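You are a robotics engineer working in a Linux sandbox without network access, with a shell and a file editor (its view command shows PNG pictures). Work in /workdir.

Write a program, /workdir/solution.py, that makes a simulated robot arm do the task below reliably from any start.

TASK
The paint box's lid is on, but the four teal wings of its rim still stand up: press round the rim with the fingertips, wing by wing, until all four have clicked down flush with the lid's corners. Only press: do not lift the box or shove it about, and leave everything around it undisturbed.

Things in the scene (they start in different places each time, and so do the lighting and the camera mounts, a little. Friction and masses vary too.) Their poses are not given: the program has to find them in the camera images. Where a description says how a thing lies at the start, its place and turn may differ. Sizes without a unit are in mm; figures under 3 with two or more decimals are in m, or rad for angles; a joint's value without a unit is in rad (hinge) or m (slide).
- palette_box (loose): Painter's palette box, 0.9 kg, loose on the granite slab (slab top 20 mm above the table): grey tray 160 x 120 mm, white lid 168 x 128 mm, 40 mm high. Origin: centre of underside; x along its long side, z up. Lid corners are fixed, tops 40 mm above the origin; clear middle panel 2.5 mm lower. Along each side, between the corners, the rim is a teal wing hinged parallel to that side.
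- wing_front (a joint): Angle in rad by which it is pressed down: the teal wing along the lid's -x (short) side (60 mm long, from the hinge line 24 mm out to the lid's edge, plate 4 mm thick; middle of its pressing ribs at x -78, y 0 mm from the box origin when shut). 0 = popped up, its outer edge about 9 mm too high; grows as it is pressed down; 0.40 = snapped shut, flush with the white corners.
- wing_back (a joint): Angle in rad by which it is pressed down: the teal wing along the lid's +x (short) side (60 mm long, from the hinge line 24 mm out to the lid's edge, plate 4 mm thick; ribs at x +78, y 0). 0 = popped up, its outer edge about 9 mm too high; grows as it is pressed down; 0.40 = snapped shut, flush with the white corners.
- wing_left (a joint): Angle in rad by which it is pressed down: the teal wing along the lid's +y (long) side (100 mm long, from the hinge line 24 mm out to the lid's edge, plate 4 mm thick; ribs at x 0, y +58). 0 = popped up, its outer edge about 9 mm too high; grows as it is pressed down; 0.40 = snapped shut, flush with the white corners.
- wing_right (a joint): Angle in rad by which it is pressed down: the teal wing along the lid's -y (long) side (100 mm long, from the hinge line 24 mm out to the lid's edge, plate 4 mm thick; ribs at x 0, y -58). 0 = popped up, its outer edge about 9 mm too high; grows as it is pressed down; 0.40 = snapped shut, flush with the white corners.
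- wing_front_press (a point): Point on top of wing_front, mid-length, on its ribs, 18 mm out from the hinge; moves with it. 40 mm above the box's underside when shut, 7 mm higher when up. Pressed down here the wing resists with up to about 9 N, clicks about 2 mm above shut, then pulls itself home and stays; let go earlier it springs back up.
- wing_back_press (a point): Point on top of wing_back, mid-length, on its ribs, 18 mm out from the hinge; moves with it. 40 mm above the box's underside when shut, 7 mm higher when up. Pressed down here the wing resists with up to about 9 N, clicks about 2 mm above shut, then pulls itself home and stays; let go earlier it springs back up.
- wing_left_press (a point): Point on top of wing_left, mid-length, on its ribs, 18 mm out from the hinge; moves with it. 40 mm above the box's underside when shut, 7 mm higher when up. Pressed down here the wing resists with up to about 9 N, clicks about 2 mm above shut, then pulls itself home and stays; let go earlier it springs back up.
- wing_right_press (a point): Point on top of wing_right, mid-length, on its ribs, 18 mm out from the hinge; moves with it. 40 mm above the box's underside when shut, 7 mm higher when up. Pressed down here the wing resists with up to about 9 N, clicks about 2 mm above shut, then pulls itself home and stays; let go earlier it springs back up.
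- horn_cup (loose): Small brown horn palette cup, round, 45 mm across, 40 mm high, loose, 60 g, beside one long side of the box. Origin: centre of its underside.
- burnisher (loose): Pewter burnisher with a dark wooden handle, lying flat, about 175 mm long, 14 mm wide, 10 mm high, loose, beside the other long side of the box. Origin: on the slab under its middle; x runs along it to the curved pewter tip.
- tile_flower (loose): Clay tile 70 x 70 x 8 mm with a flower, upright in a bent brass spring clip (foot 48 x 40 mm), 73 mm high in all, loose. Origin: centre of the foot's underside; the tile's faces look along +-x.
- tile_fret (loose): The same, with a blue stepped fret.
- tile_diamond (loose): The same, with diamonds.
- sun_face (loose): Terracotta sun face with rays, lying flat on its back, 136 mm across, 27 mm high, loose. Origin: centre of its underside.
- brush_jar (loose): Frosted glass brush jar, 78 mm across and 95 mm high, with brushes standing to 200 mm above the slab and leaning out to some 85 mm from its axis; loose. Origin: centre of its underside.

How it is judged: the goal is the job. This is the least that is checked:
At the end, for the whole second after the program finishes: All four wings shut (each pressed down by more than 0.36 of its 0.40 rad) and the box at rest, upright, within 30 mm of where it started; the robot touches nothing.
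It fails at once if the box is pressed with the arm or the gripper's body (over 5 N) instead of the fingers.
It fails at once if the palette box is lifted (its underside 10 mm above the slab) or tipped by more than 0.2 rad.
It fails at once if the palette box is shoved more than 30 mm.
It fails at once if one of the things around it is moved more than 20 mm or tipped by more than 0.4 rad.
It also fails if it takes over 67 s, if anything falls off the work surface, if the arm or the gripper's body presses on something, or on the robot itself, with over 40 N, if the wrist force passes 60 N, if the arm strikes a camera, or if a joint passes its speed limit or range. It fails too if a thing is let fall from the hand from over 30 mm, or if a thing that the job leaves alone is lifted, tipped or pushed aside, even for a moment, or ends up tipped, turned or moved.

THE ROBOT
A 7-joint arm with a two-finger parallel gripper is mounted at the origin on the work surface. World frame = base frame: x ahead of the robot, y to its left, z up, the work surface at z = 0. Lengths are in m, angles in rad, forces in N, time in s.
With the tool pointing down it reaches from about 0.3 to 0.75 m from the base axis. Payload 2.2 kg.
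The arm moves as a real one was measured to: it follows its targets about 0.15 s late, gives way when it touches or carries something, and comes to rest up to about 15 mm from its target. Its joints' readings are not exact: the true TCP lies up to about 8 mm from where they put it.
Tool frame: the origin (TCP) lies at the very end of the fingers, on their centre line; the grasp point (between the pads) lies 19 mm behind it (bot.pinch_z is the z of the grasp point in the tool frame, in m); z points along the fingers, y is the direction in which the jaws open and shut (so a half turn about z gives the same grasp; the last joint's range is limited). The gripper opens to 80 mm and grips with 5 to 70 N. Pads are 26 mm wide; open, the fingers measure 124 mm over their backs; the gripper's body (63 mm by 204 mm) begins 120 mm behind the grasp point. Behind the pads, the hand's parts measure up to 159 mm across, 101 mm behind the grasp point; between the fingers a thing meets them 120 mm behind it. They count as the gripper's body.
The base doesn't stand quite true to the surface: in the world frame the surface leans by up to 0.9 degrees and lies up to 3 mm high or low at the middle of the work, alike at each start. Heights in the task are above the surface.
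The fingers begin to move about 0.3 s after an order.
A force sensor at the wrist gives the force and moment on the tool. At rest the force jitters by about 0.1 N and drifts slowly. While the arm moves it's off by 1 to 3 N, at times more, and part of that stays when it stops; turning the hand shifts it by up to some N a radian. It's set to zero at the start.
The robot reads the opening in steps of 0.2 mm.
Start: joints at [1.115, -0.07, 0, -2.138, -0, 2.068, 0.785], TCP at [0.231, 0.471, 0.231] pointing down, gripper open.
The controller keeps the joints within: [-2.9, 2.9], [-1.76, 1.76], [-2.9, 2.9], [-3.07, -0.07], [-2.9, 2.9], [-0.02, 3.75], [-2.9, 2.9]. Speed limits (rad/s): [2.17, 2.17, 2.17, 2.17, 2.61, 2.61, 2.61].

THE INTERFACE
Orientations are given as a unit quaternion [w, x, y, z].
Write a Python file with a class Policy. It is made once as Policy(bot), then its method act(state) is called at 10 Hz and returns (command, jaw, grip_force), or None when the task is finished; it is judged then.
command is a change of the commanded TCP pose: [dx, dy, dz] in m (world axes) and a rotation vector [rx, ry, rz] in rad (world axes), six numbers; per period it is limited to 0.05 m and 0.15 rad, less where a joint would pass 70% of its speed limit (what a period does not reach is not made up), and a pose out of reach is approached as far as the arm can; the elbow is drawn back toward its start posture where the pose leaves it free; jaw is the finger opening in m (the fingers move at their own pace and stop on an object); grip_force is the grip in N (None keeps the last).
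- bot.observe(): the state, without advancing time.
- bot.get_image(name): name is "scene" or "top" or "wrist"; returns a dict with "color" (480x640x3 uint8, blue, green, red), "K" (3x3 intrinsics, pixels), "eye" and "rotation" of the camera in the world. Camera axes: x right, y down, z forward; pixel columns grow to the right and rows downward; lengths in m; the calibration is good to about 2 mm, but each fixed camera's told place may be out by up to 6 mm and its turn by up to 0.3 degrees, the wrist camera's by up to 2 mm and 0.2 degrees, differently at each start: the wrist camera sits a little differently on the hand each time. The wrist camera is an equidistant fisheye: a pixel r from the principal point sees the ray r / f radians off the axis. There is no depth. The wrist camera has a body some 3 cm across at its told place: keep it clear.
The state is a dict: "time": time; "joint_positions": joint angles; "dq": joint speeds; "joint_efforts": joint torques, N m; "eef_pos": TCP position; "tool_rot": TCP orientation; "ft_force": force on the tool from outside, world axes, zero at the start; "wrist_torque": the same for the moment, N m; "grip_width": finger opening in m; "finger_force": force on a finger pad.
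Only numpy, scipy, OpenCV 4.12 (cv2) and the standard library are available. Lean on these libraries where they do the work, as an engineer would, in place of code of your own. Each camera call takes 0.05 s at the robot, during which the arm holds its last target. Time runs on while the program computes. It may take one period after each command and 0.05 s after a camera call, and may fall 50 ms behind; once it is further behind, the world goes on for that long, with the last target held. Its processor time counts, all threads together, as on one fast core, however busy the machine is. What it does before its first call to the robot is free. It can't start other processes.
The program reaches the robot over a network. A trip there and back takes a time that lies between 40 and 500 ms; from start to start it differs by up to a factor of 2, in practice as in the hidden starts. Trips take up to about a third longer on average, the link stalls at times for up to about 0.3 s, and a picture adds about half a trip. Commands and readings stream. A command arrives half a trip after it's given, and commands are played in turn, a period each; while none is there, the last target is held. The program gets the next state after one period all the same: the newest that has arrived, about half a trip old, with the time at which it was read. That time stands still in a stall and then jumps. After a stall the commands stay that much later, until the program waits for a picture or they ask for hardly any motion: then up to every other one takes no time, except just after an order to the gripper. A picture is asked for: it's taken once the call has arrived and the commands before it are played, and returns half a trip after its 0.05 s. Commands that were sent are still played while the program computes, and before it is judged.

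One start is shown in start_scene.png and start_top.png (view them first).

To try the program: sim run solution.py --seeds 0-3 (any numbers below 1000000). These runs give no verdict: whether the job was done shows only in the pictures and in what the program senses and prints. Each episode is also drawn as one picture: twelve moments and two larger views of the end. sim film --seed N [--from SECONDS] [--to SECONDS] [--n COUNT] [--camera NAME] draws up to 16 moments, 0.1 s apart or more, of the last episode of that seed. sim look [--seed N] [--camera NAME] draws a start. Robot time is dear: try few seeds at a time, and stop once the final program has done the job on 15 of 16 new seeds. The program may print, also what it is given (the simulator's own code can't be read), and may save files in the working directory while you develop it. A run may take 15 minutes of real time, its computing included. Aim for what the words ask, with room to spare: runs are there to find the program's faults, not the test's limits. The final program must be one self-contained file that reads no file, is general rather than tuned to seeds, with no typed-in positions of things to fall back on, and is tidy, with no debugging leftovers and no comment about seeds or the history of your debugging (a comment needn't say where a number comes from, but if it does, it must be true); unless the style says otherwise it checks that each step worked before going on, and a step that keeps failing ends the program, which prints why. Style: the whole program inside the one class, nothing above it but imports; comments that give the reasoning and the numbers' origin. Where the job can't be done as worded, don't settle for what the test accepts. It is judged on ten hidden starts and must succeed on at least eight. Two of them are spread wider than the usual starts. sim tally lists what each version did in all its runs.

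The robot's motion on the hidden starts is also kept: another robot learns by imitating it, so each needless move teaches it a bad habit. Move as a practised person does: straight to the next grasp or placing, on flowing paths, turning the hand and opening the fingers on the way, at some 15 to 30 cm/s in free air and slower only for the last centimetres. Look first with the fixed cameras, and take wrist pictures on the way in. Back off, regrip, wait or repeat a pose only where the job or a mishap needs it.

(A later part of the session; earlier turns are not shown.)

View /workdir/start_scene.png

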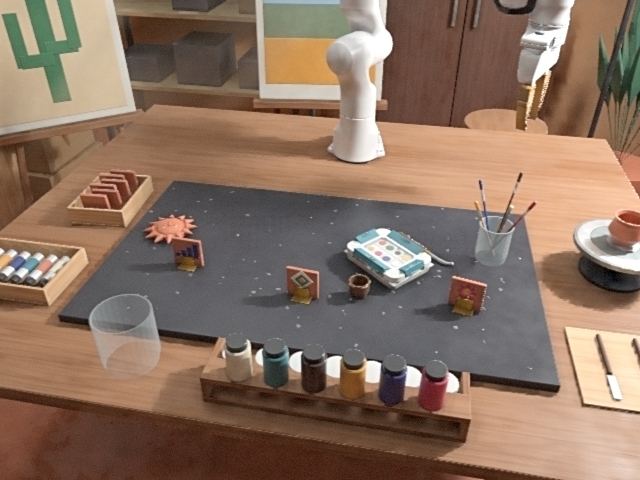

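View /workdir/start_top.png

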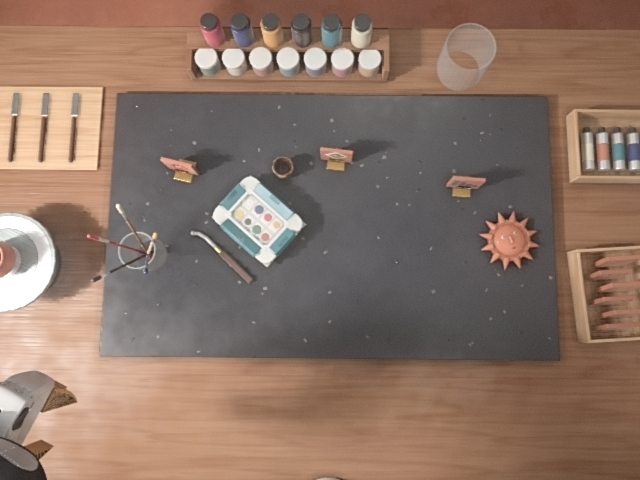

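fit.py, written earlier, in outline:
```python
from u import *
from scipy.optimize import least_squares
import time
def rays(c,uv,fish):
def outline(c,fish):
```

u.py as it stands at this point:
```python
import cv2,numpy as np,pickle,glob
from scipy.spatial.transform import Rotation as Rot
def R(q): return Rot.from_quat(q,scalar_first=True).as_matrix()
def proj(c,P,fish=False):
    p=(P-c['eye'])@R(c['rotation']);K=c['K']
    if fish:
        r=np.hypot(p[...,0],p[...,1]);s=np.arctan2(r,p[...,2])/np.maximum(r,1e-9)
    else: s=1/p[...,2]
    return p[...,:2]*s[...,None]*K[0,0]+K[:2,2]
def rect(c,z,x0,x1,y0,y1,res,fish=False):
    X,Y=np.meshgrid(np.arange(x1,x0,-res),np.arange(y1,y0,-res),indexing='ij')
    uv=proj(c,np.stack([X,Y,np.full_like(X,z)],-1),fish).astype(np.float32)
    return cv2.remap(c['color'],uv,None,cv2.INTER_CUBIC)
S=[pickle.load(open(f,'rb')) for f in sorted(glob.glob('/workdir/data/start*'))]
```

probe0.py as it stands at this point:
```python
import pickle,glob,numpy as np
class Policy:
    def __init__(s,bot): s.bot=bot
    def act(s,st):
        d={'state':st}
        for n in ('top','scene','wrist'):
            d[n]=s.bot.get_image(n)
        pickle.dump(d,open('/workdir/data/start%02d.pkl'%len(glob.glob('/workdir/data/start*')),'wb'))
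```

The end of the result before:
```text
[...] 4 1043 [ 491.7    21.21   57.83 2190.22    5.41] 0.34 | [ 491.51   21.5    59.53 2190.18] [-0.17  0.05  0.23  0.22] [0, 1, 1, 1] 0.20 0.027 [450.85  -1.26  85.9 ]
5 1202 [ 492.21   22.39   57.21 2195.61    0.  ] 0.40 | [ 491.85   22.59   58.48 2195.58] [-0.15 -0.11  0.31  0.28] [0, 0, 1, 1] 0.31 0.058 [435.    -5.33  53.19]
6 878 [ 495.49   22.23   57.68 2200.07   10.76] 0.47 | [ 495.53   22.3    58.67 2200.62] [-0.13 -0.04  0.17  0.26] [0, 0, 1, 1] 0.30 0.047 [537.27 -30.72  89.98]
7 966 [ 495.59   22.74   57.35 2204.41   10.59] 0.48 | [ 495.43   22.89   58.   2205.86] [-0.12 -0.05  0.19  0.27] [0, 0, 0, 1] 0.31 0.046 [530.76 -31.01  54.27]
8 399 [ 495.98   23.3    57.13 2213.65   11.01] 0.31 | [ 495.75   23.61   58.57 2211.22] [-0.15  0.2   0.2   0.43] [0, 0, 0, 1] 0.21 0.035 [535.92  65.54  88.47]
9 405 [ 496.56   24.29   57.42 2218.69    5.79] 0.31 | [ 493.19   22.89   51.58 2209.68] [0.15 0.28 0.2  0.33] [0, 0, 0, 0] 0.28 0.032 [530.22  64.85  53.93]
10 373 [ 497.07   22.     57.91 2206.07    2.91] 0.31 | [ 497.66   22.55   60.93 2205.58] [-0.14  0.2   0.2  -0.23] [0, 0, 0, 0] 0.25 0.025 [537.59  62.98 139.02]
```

```bash
cd /workdir; cat > cal.py <<'E'
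from fit import *
def gaps2(pose,rise,eye,d,q):
    a0,W,H,pv,dl,dl2=q*1e-3
    M=Rot.from_rotvec([pose[4],pose[5],pose[3]*0]).as_matrix()@Rot.from_rotvec([0,0,pose[3]]).as_matrix();e=(eye-pose[:3])@M;d=d@M
    side=OUT[:,::-1]*[-1,1]
    eo=OUT@e[:2]-HINGE;es=side@e[:2];do=d[:,:2]@OUT.T;ds=d[:,:2]@side.T;dz=d[:,2:]
    g=[]
    rot=lambda r,z:(r*np.cos(rise)-(z+pv)*np.sin(rise),r*np.sin(rise)+(z+pv)*np.cos(rise)-pv)
    A=rot(a0,0)
    for B in (rot(W,0),rot(W,-H)):
        a=np.arctan2(B[1]-A[1],B[0]-A[0]);w=np.hypot(B[1]-A[1],B[0]-A[0]);ez=e[2]-A[1];er=eo-A[0]
        t=-(ez*np.cos(a)-er*np.sin(a))/(dz*np.cos(a)-do*np.sin(a))
        r=(er+t*do)*np.cos(a)+(ez+t*dz)*np.sin(a)
        g.append(np.maximum(np.abs(r-w/2)-w/2,np.abs(es+t*ds)-HALF-np.where(rise>.2,dl,dl2)))
    return np.minimum(*g)
L,I=pickle.load(open('data/p1_490.pkl','rb'))
p0=np.array([.492,.022,.06,2.21])
tr=[[1,1,1,1]]*3+[[0,1,1,1]]+[[0,1,1,1]]+[[0,0,1,1]]*2+[[0,0,0,1]]*2+[[0,0,0,0]]*2
D=[(c['eye'],rays(c,outline(c,1),1),np.array(t)*.4) for c,t in list(zip(I,tr))[1:]]
def f(x): return np.concatenate([(gaps2(np.r_[x[8+4*i:12+4*i],x[6:8]],u,e,d,x[:6]).min(1)+.0003)*1e3 for i,(e,d,u) in enumerate(D)])
r=least_squares(f,np.r_[0,24,12,2,0,0,0,0,np.tile(p0,len(D))],loss='soft_l1',f_scale=.3,x_scale='jac')
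print(r.x[:6],np.degrees(r.x[6:8]),np.median(abs(r.fun)));print(r.x[8:].reshape(-1,4)*1e3)
for c in I[1:3]: print(proj(c,c['st']['eef_pos'],1))
E
python3 cal.py; sim film --seed 0 --camera top --n 2
```

```text
[-1.75 20.44 11.55 -0.91 -2.08 -3.71] [-1.4 -1.2] 0.35740496547655665
[[ 490.49   24.17   69.38 2210.89]
 [ 490.25   25.91   66.34 2211.88]
 [ 489.82   28.     64.42 2204.61]
 [ 491.23   22.8    65.6  2192.62]
 [ 491.02   23.87   64.08 2193.68]
 [ 498.96   22.4    68.08 2209.9 ]
 [ 499.01   23.     66.15 2220.15]
 [ 500.26   27.43   70.53 2226.12]
 [ 500.26   28.4    68.66 2232.36]
 [ 500.51   25.86   72.55 2213.64]]
[299.19 290.94]
[289.91 286.77]
picture: /workdir/pics/part_0_0.png
```

```bash
cd /workdir; cat > cal2.py <<'E'
from fit import *
L,I=pickle.load(open('data/p1_490.pkl','rb'))
o=[]
for k,p in ((2,[.48997,.02267,.06,2.212]),(4,[.4917,.0212,.058,2.19]),(5,[.4922,.0224,.0575,2.195]),(6,[.4955,.0222,.058,2.20]),(7,[.4955,.0227,.058,2.204]),(10,[.497,.022,.058,2.206])):
    c=I[k];X,Y=np.meshgrid(np.arange(-.1,.1,.00033),np.arange(-.08,.08,.00033))
    P=np.stack([X,Y,0*X],-1)@Rot.from_rotvec([0,0,p[3]]).as_matrix().T+p[:3]
    im=cv2.remap(c['color'],proj(c,P,1).astype(np.float32),None,cv2.INTER_CUBIC)
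    f=lambda x,y:(int((x+.1)/.00033),int((y+.08)/.00033))
    for s in (1,-1):
        cv2.rectangle(im,f(s*.06,-.03),f(s*.084,.03),(0,0,255));cv2.rectangle(im,f(-.05,s*.04),f(.05,s*.064),(0,0,255))
    o.append(im)
cv2.imwrite('m.png',np.vstack([np.hstack(o[:3]),np.hstack(o[3:])]))
E
python3 cal2.py
```

View /workdir/m.png

View /workdir/pics/part_0_0.png

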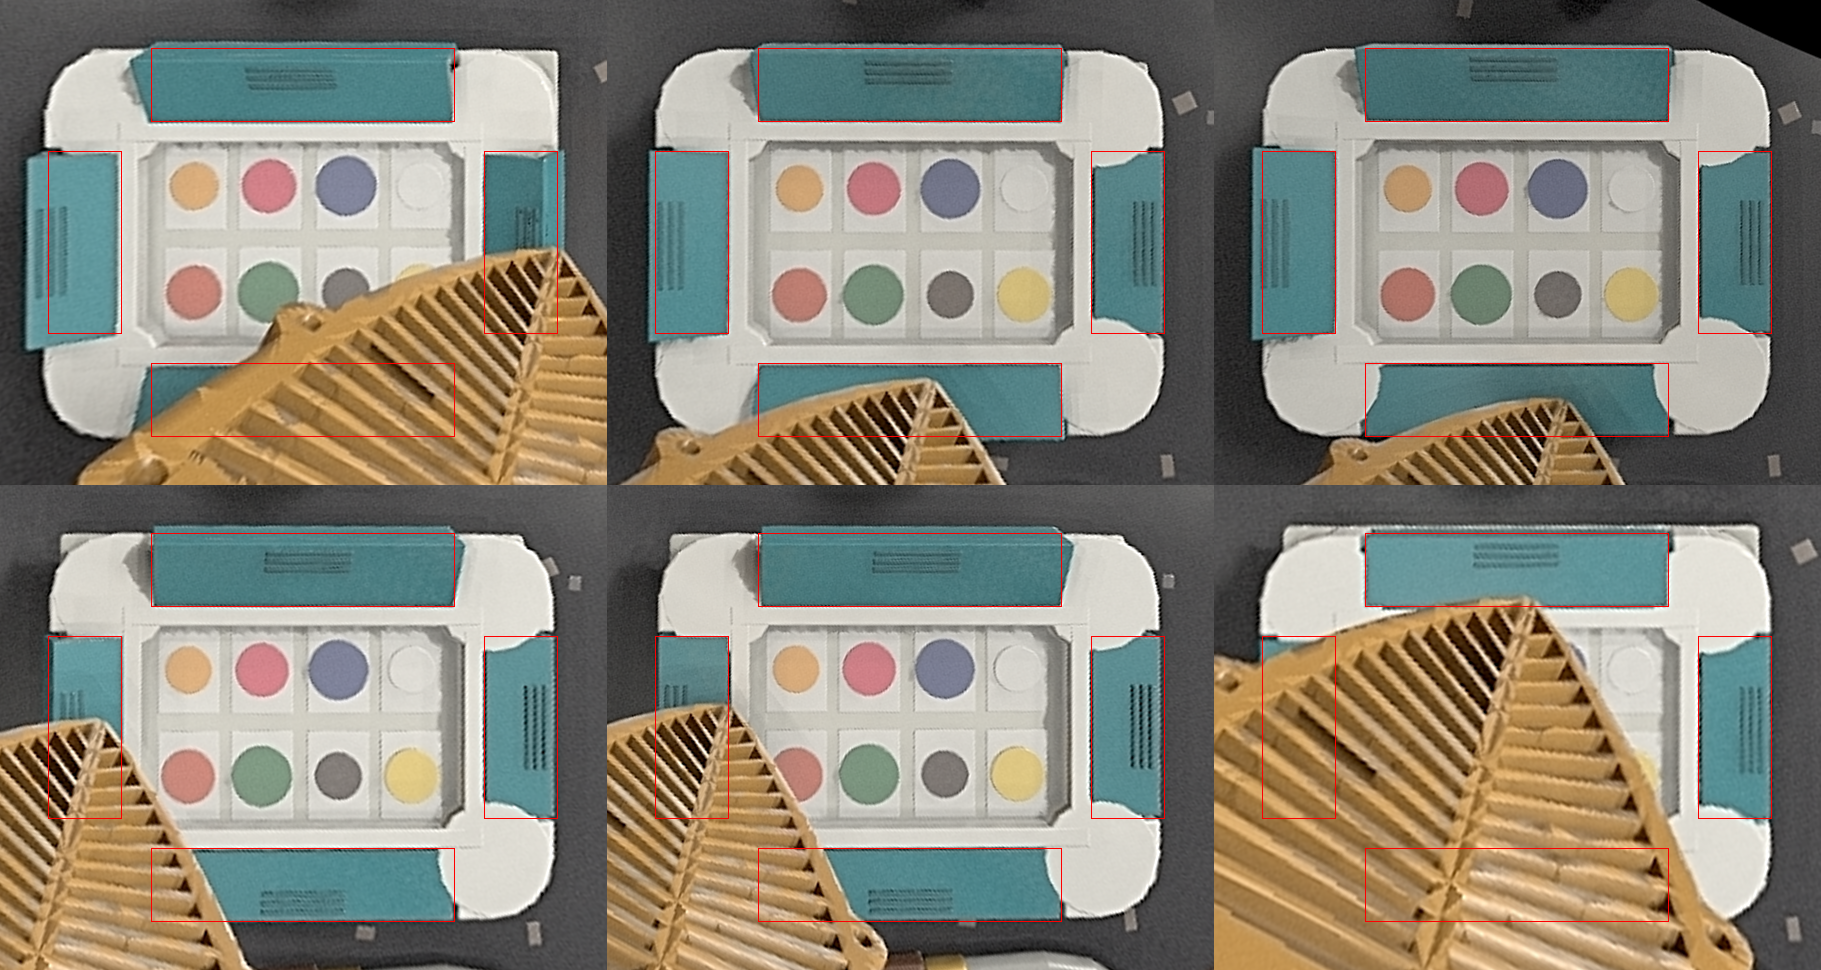

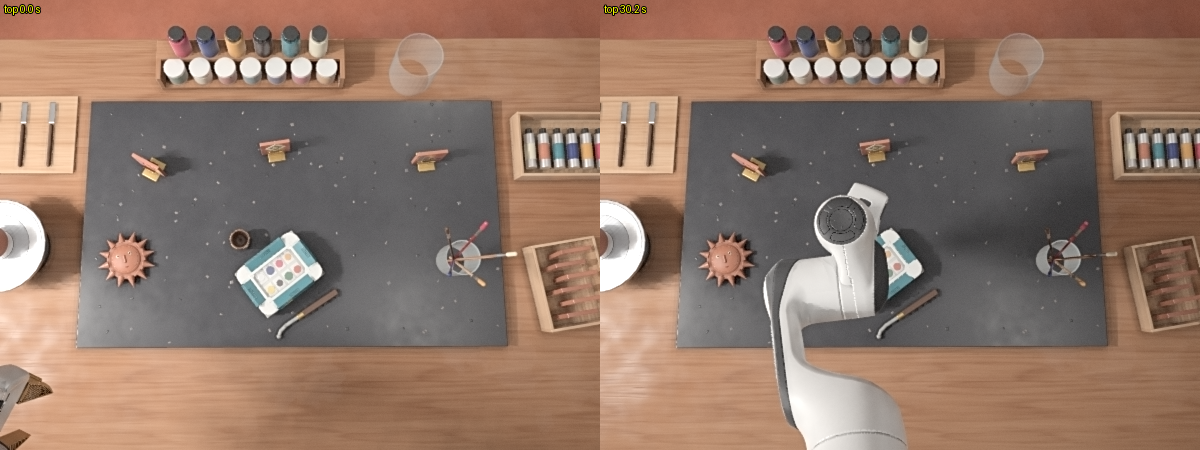

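```bash
cd /workdir; cat > cal3.py <<'E'
from fit import *
L,I=pickle.load(open('data/p1_490.pkl','rb'))
# triangulate slab speckles between views
def sp(c,z):
    g=rect(c,z,0.40,0.70,-0.1,0.3,0.0005,True);g=cv2.cvtColor(g,cv2.COLOR_BGR2GRAY).astype(np.float32)
    return g
for z in (0.014,0.018,0.022):
  ref=sp(I[2],z)
  for (x,y) in ((0.50,0.165),(0.55,0.15),(0.45,0.15),(0.56,0.22)):
    i,j=int((.7-x)/.0005),int((.3-y)/.0005);t=ref[i-60:i+60,j-60:j+60];t=t-cv2.GaussianBlur(t,(0,0),8);o=[]
    for k in (1,3,4,6,8,9,10):
        g=sp(I[k],z);g=g-cv2.GaussianBlur(g,(0,0),8);m=cv2.matchTemplate(g[i-80:i+80,j-80:j+80],t,cv2.TM_CCOEFF_NORMED);_,v,_,l=cv2.minMaxLoc(m)
        o.append('%d:(%4.1f,%4.1f)'%(k,-(l[1]-20)*.5,-(l[0]-20)*.5) if v>.5 else '%d:     --    '%k)
    print(z,x,y,*o)
E
python3 cal3.py; for s in $(seq 36 115); do sim look --seed $s --camera top >/dev/null; done; ls pics | wc -l
```

```text
0.014 0.5 0.165 1:( 1.0,-2.0) 3:(-1.0, 1.5) 4:     --     6:     --     8:(-0.5, 1.5) 9:(-1.5, 2.0) 10:( 0.0, 0.0)
0.014 0.55 0.15 1:( 0.0,-2.5) 3:( 1.0, 1.0) 4:     --     6:     --     8:     --     9:     --     10:     --    
0.014 0.45 0.15 1:( 1.0,-2.0) 3:(-1.0, 1.5) 4:     --     6:     --     8:(-1.0, 1.5) 9:(-1.5, 2.0) 10:(-0.5, 0.0)
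0.014 0.56 0.22 1:     --     3:(-6.0,-7.5) 4:     --     6:     --     8:     --     9:     --     10:     --    
0.018 0.5 0.165 1:( 1.0,-2.0) 3:(-1.0, 1.5) 4:     --     6:     --     8:( 1.0, 1.0) 9:( 0.5, 1.5) 10:( 1.0,-0.5)
0.018 0.55 0.15 1:( 0.0,-2.5) 3:( 0.5, 1.0) 4:     --     6:     --     8:     --     9:     --     10:     --    
0.018 0.45 0.15 1:( 1.0,-2.0) 3:(-1.0, 2.0) 4:     --     6:     --     8:( 0.5, 1.0) 9:( 0.0, 1.5) 10:( 0.5,-0.5)
0.018 0.56 0.22 1:     --     3:(-8.5,-6.5) 4:     --     6:     --     8:     --     9:     --     10:     --    
0.022 0.5 0.165 1:( 1.0,-2.0) 3:(-1.0, 1.5) 4:     --     6:     --     8:( 2.0, 0.5) 9:( 2.0, 1.0) 10:( 2.0,-1.0)
0.022 0.55 0.15 1:( 0.0,-2.5) 3:( 0.5, 1.0) 4:     --     6:     --     8:     --     9:     --     10:     --    
0.022 0.45 0.15 1:( 0.5,-2.0) 3:(-0.5, 2.0) 4:     --     6:     --     8:( 2.0, 0.5) 9:( 1.5, 1.5) 10:( 2.0,-0.5)
0.022 0.56 0.22 1:     --     3:(-7.5,-7.0) 4:     --     6:     --     8:     --     9:     --     10:     --    
113
```

```bash
cd /workdir; python3 -c "
import cv2,numpy as np
m=cv2.imread('pics/part_0_0.png');a=m[:,:600];b=m[:,600:]
for n,(x0,x1,y0,y1) in {'box':(296,330,232,290),'burn':(300,345,290,320),'sun':(95,160,230,290)}.items():
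  A=cv2.resize(a[y0-6:y1+6,x0-6:x1+6],None,fx=8,fy=8,interpolation=cv2.INTER_CUBIC);B=cv2.resize(b[y0:y1,x0:x1],None,fx=8,fy=8,interpolation=cv2.INTER_CUBIC)
  _,v,_,l=cv2.minMaxLoc(cv2.matchTemplate(A,B,cv2.TM_CCOEFF_NORMED));print(n,v,(np.array(l)-48)/8*2.25,'mm')
"; python3 -c "
from u import *
for d in S: c=d['top'];print(c['eye'],c['rotation'],c['K'][0,0],c['K'][:2,2], (d['wrist']['eye']-d['state']['eef_pos'])@R(d['state']['tool_rot']))"
```

```text
box 0.9756174087524414 [0.28125 5.90625] mm
burn 0.9442523121833801 [0.28125 0.     ] mm
sun 0.9947776794433594 [0. 0.] mm
[ 0.41788546 -0.01328103  1.20456428] [ 0.05589553 -0.70228724  0.7073047  -0.05820984] 546.3342479112695 [329.7208841  235.46194651] [ 0.07073879  0.01445427 -0.18595582]
[ 0.42459889 -0.00252612  1.23189343] [-0.05055596  0.71351152 -0.69735909  0.04511878] 546.3342479112695 [329.7208841  235.46194651] [ 0.07073809  0.01445535 -0.18595597]
[ 0.40122154 -0.01578879  1.22886954] [-0.06571029  0.70829358 -0.70062117  0.05596726] 546.3342479112695 [329.7208841  235.46194651] [ 0.07073681  0.01445591 -0.18595478]
[ 0.40019531 -0.00268904  1.2254594 ] [ 0.06068441 -0.69739931  0.71161793 -0.05959474] 546.3342479112695 [329.7208841  235.46194651] [ 0.0707381   0.01445522 -0.18595701]
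[0.41157773 0.01427123 1.23085319] [-0.04892287  0.71042957 -0.6987659   0.06798962] 546.3342479112695 [329.7208841  235.46194651] [ 0.07073842  0.01446174 -0.18595526]
[ 0.43737104 -0.01684964  1.2192692 ] [-0.05017151  0.70978553 -0.70066425  0.05250646] 546.3342479112695 [329.7208841  235.46194651] [ 0.07073784  0.01445329 -0.185954  ]
[0.41022672 0.00914581 1.21659785] [ 0.04891104 -0.69963042  0.71011087 -0.06218954] 546.3342479112695 [329.7208841  235.46194651] [ 0.07074084  0.0144588  -0.18595754]
[ 0.39713198 -0.01213095  1.20945688] [-0.06634554  0.71444791 -0.69421931  0.05676266] 546.3342479112695 [329.7208841  235.46194651] [ 0.07073836  0.01445409 -0.1859583 ]
[0.43218319 0.00577116 1.2216077 ] [-0.04127121  0.71384778 -0.69642952  0.06086015] 546.3342479112695 [329.7208841  235.46194651] [ 0.07073796  0.01445581 -0.18595283]
[ 0.41051965 -0.00338026  1.23024283] [ 0.05892955 -0.69503412  0.71391518 -0.06148162] 546.3342479112695 [329.7208841  235.46194651] [ 0.07073867  0.01446153 -0.18595197]
[ 0.43691032 -0.01239682  1.23607484] [-0.03988261  0.7144781  -0.69699576  0.04612301] 546.3342479112695 [329.7208841  235.46194651] [ 0.07073789  0.01445498 -0.18595796]
[ 0.40706398 -0.0108219   1.2360822 ] [ 0.06178718 -0.70232794  0.70722463 -0.05245117] 546.3342479112695 [329.7208841  235.46194651] [ 0.07073964  0.01445819 -0.18595797]
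```

```bash
cd /workdir; python3 -c "
import cv2,numpy as np
m=cv2.imread('pics/part_0_0.png');a=m[:,:600];b=m[:,600:]
o=[cv2.resize(i[220:330,250:350],None,fx=8,fy=8,interpolation=cv2.INTER_CUBIC) for i in (a,b,cv2.absdiff(a,b))]
o=np.hstack(o);o[::80]=(0,255,0);cv2.imwrite('m.png',o)"
```

View /workdir/m.png

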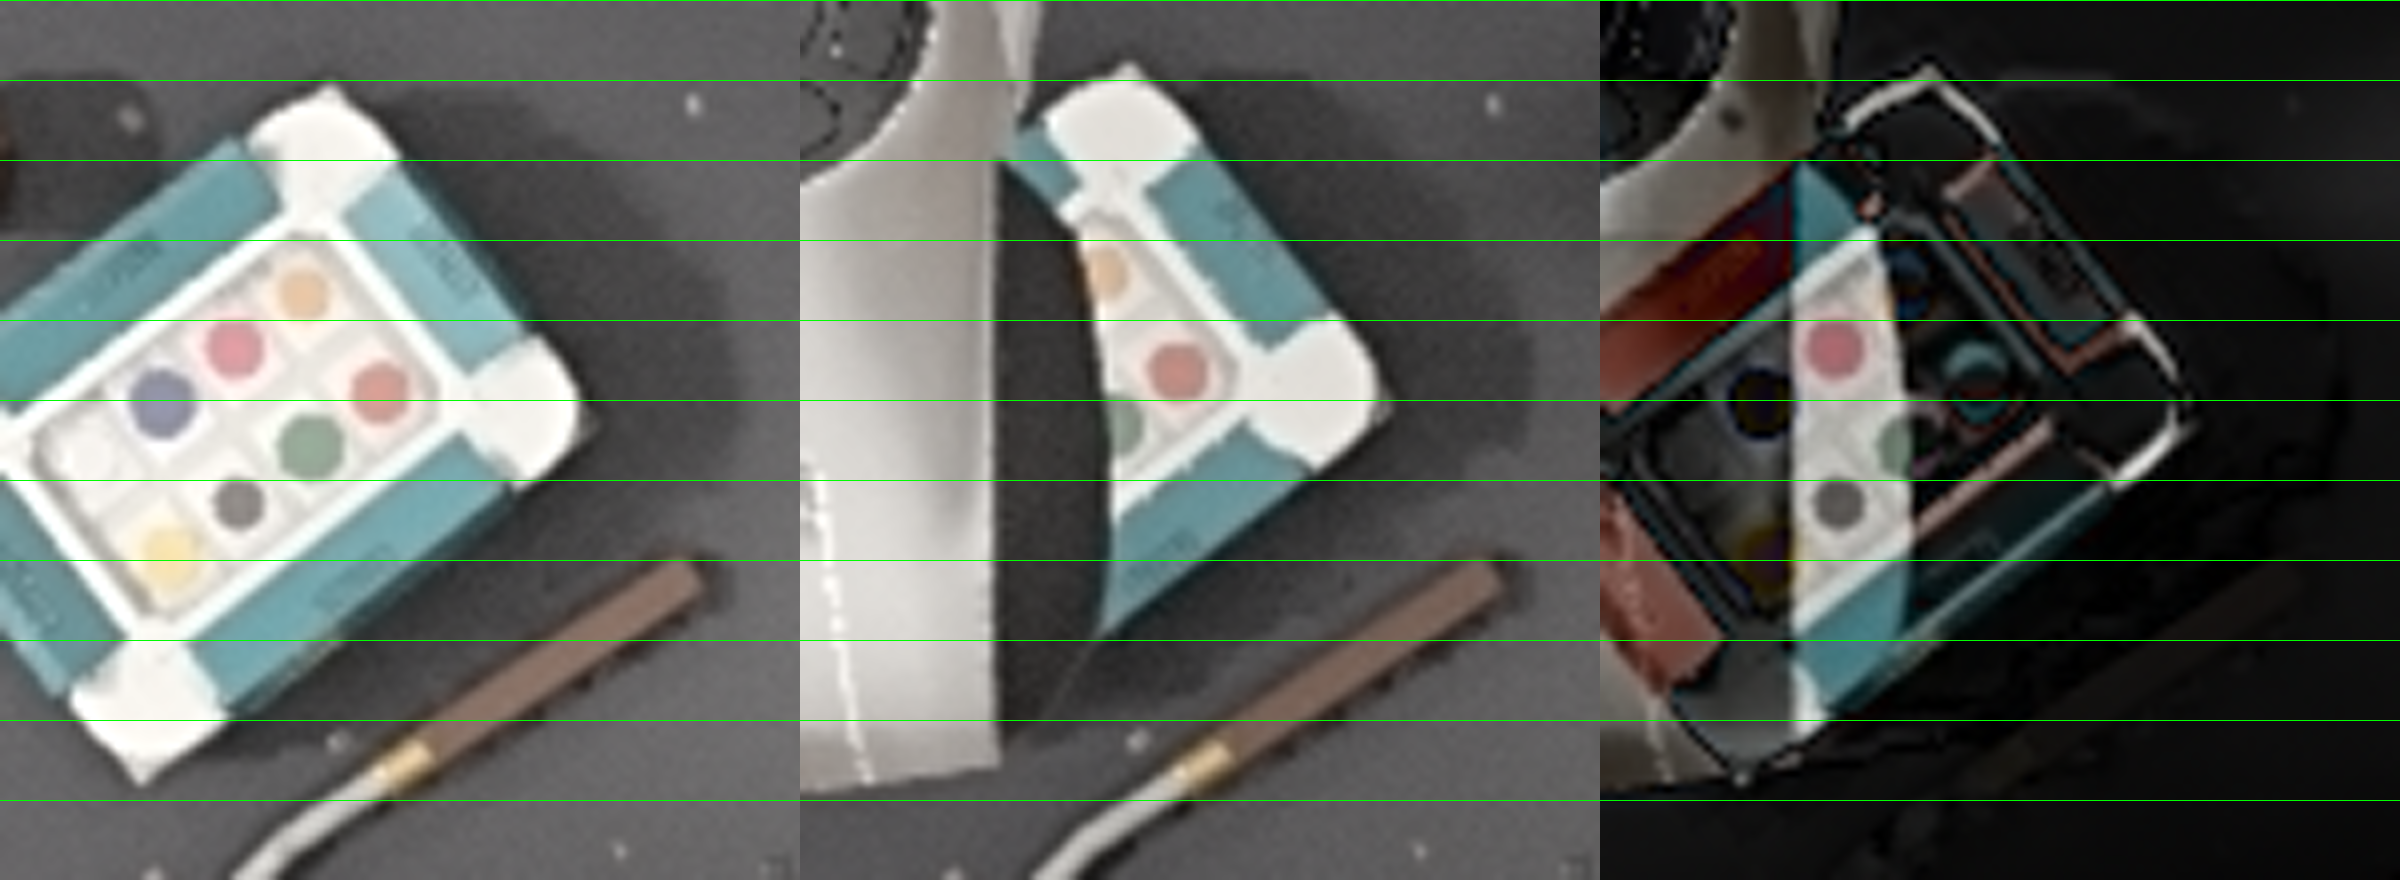

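```bash
cd /workdir; cat > jar.py <<'E'
from fit import *
def box(c):
    h=cv2.cvtColor(c['color'],cv2.COLOR_BGR2HSV)
    m=cv2.morphologyEx(cv2.inRange(h,(85,45,50),(100,255,255)),cv2.MORPH_OPEN,np.ones((3,3)))
    n,l=cv2.connectedComponents(cv2.dilate(m,np.ones((21,21))));l=l*(m>0)
    v,u=np.nonzero(l==np.argmax(np.bincount(l.ravel())[1:])+1);d=rays(c,np.c_[u,v],0)
    P=c['eye']+d*((0.064-c['eye'][2])/d[:,2:])
    (x,y),(w,hh),a=cv2.minAreaRect((P[:,:2]*1000).astype(np.float32));return np.array([x,y])/1e3,max(w,hh),min(w,hh)
def jar(c,b):
    res=.002;im=rect(c,.115,.25,.80,-.56,.56,res);g=cv2.GaussianBlur(im.min(2).astype(np.float32),(0,0),.7)
    sc=0
    for a in np.arange(24)*np.pi/12:
        sh=lambda r:cv2.warpAffine(g,np.array([[1,0,r/res*np.cos(a)],[0,1,r/res*np.sin(a)]]),g.shape[::-1],borderMode=cv2.BORDER_REPLICATE)
        sc=sc+np.clip(np.log((sh(.037)+1)/(sh(.043)+1)),-.2,.2)/.2/24
    X,Y=np.meshgrid(np.arange(.8,.25,-res),np.arange(.56,-.56,-res),indexing='ij')
    sc[np.hypot(X-b[0],Y-b[1])<.10]=0
    k=np.unravel_index(sc.argmax(),sc.shape);p=np.array([X[k],Y[k]]);v=sc[k]
    sc[np.hypot(X-p[0],Y-p[1])<.06]=0;k2=np.unravel_index(sc.argmax(),sc.shape)
    return p,v,sc.max(),np.array([X[k2],Y[k2]])
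nom=dict(S[0]['top']);nom['eye']=np.array([.415,0,1.225]);nom['rotation']=np.array([.055,-.705,.705,-.055])
C=[d['top'] for d in S]+[dict(nom,color=cv2.imread(f'pics/look_{i}.png')) for i in range(8,112)]
o=[]
for i,c in enumerate(C):
    b,w,h=box(c);p,v,v2,p2=jar(c,b);o.append([i,*b,w,h,*p,v,v2,*p2,np.linalg.norm(p-b)])
o=np.array(o);print(o.min(0),o.max(0),sep='\n');print(o[np.argsort(o[:,7]-o[:,8])[:10]]);print(o[np.argsort(o[:,-1])[:10]]);print(abs(o[:,6]).min())
E
python3 jar.py
```

```text
[  0.     0.45  -0.2  131.62  91.52   0.4   -0.56   0.45   0.4    0.33  -0.56   0.2 ]
[115.     0.68   0.25 182.31 142.67   0.78   0.5    0.99   0.83   0.78   0.52   0.71]
[[ 68.     0.51   0.18 168.31 132.09   0.72   0.49   0.45   0.45   0.75  -0.55   0.38]
 [ 36.     0.52   0.06 177.59 135.96   0.5    0.46   0.56   0.55   0.76  -0.49   0.4 ]
 [ 32.     0.5    0.15 177.74 138.73   0.78  -0.5    0.48   0.47   0.53  -0.38   0.71]
 [104.     0.57  -0.02 179.51 140.26   0.56  -0.33   0.84   0.83   0.49   0.37   0.31]
 [ 96.     0.55   0.12 171.13 133.42   0.49   0.5    0.5    0.47   0.74  -0.5    0.38]
 [ 71.     0.59   0.02 168.71  92.29   0.42  -0.56   0.45   0.42   0.49   0.43   0.61]
 [115.     0.65   0.12 180.55 138.72   0.58  -0.41   0.75   0.7    0.46   0.38   0.53]
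 [ 39.     0.49   0.12 173.31 135.17   0.75  -0.49   0.54   0.48   0.49   0.44   0.66]
 [ 70.     0.62   0.14 170.79 129.05   0.75  -0.5    0.5    0.44   0.38   0.44   0.65]
 [ 91.     0.61  -0.02 178.25 139.36   0.48  -0.46   0.7    0.63   0.52   0.38   0.46]]
[[ 90.     0.56   0.18 169.37 133.14   0.56   0.38   0.94   0.58   0.74  -0.51   0.2 ]
 [ 43.     0.49  -0.2  180.2  141.89   0.51  -0.41   0.67   0.6    0.45   0.39   0.21]
 [105.     0.61   0.15 179.17 135.51   0.57   0.36   0.94   0.47   0.5   -0.39   0.21]
 [ 34.     0.5    0.21 162.61 126.68   0.44   0.42   0.93   0.54   0.42   0.51   0.22]
 [  7.     0.55   0.21 171.64 134.75   0.51   0.42   0.71   0.5    0.75  -0.52   0.22]
 [ 61.     0.56   0.18 173.84 137.41   0.56   0.4    0.92   0.48   0.76  -0.5    0.23]
 [113.     0.49  -0.2  176.87 138.41   0.57  -0.42   0.7    0.57   0.49   0.35   0.23]
 [ 53.     0.61   0.17 178.43 136.08   0.57   0.4    0.84   0.51   0.45  -0.49   0.24]
 [ 25.     0.64  -0.19 174.41 134.58   0.53  -0.41   0.75   0.58   0.49   0.37   0.25]
 [ 10.     0.61  -0.15 171.77 138.93   0.51  -0.38   0.71   0.57   0.5    0.38   0.26]]
0.32600000000000073
```

```bash
cd /workdir; cat >> jar.py <<'E'
ids=[68,36,32,104,96,71,115,39,70,91,43,int(o[o[:,3].argmin(),0])];print(ids, o[np.argsort(o[:,4])[:6],:5])
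I=[rect(C[i],.115,.25,.80,-.6,.6,.0019) for i in ids]
cv2.imwrite('m.png',np.vstack([np.hstack(I[k:k+3]) for k in range(0,12,3)]))
E
python3 jar.py | tail -7
```

View /workdir/m.png

```text
0.32600000000000073
[68, 36, 32, 104, 96, 71, 115, 39, 70, 91, 43, 98] [[ 85.     0.54   0.1  168.93  91.52]
 [102.     0.49   0.07 169.44  92.05]
 [ 71.     0.59   0.02 168.71  92.29]
 [ 13.     0.56   0.06 174.32  96.06]
 [ 58.     0.48   0.03 172.97  97.36]
 [ 30.     0.61  -0.02 174.38  97.89]]
```

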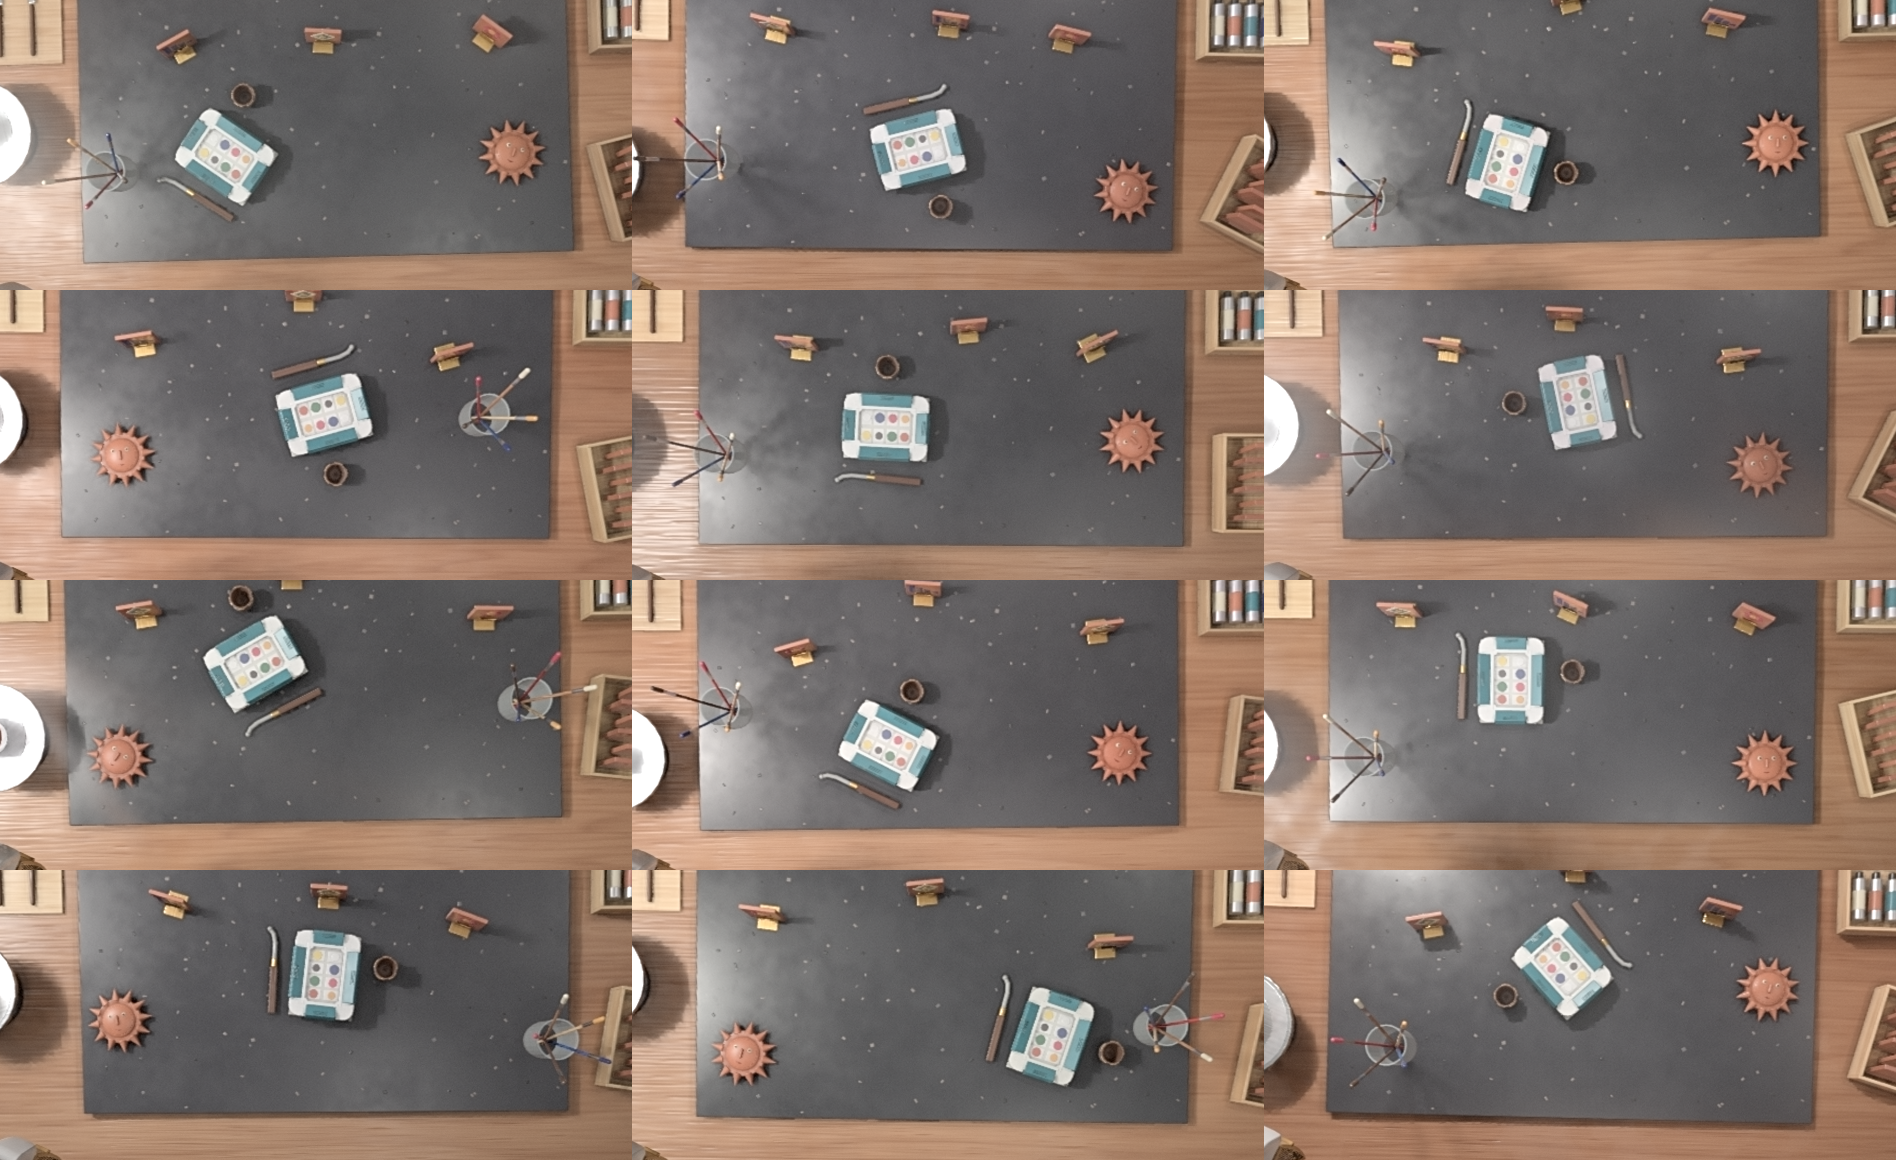

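```bash
cd /workdir; sed -i "s/len(glob.glob('\/workdir\/data\/start\*'))/int(d['top']['color'].astype(int).sum()%100000+100)/; s/('top','scene','wrist')/('top','scene')/" probe0.py; sim run probe0.py --seeds 68,36,32,96,71,39,70,90,43,85,98,105 | grep -v peaks;  for s in $(seq 12 115); do sim look --seed $s --camera scene >/dev/null; done; python3 -c "
from u import *
print(len(S)); print([ (d['scene']['eye'].round(2)) for d in S[:5]])
I=[d['scene']['color'][130:380] for d in S if 'wrist' not in d]
cv2.imwrite('m.png',np.vstack([np.hstack(I[k:k+3]) for k in range(0,12,3)]))
I=[cv2.resize(cv2.imread(f'pics/look_{i}.png')[130:390,40:620],None,fx=.55,fy=.55,interpolation=cv2.INTER_AREA) for i in range(112,184)]
cv2.imwrite('m2.png',np.vstack([np.hstack(I[k:k+6]) for k in range(0,72,6)]))"
```

View /workdir/m.png

View /workdir/m2.png

```text
seed 68: ran (1.79 s)
seed 36: ran (1.64 s)
seed 32: ran (1.77 s)
seed 96: ran (1.67 s)
seed 71: ran (1.76 s)
seed 39: ran (1.76 s)
seed 70: ran (1.65 s)
seed 90: ran (1.65 s)
seed 43: ran (1.72 s)
seed 85: ran (1.68 s)
seed 98: ran (1.73 s)
seed 105: ran (1.72 s)
12 run
24
[array([1.63, 0.21, 0.83]), array([1.65, 0.2 , 0.82]), array([1.65, 0.23, 0.82]), array([1.64, 0.19, 0.79]), array([1.65, 0.22, 0.82])]
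```

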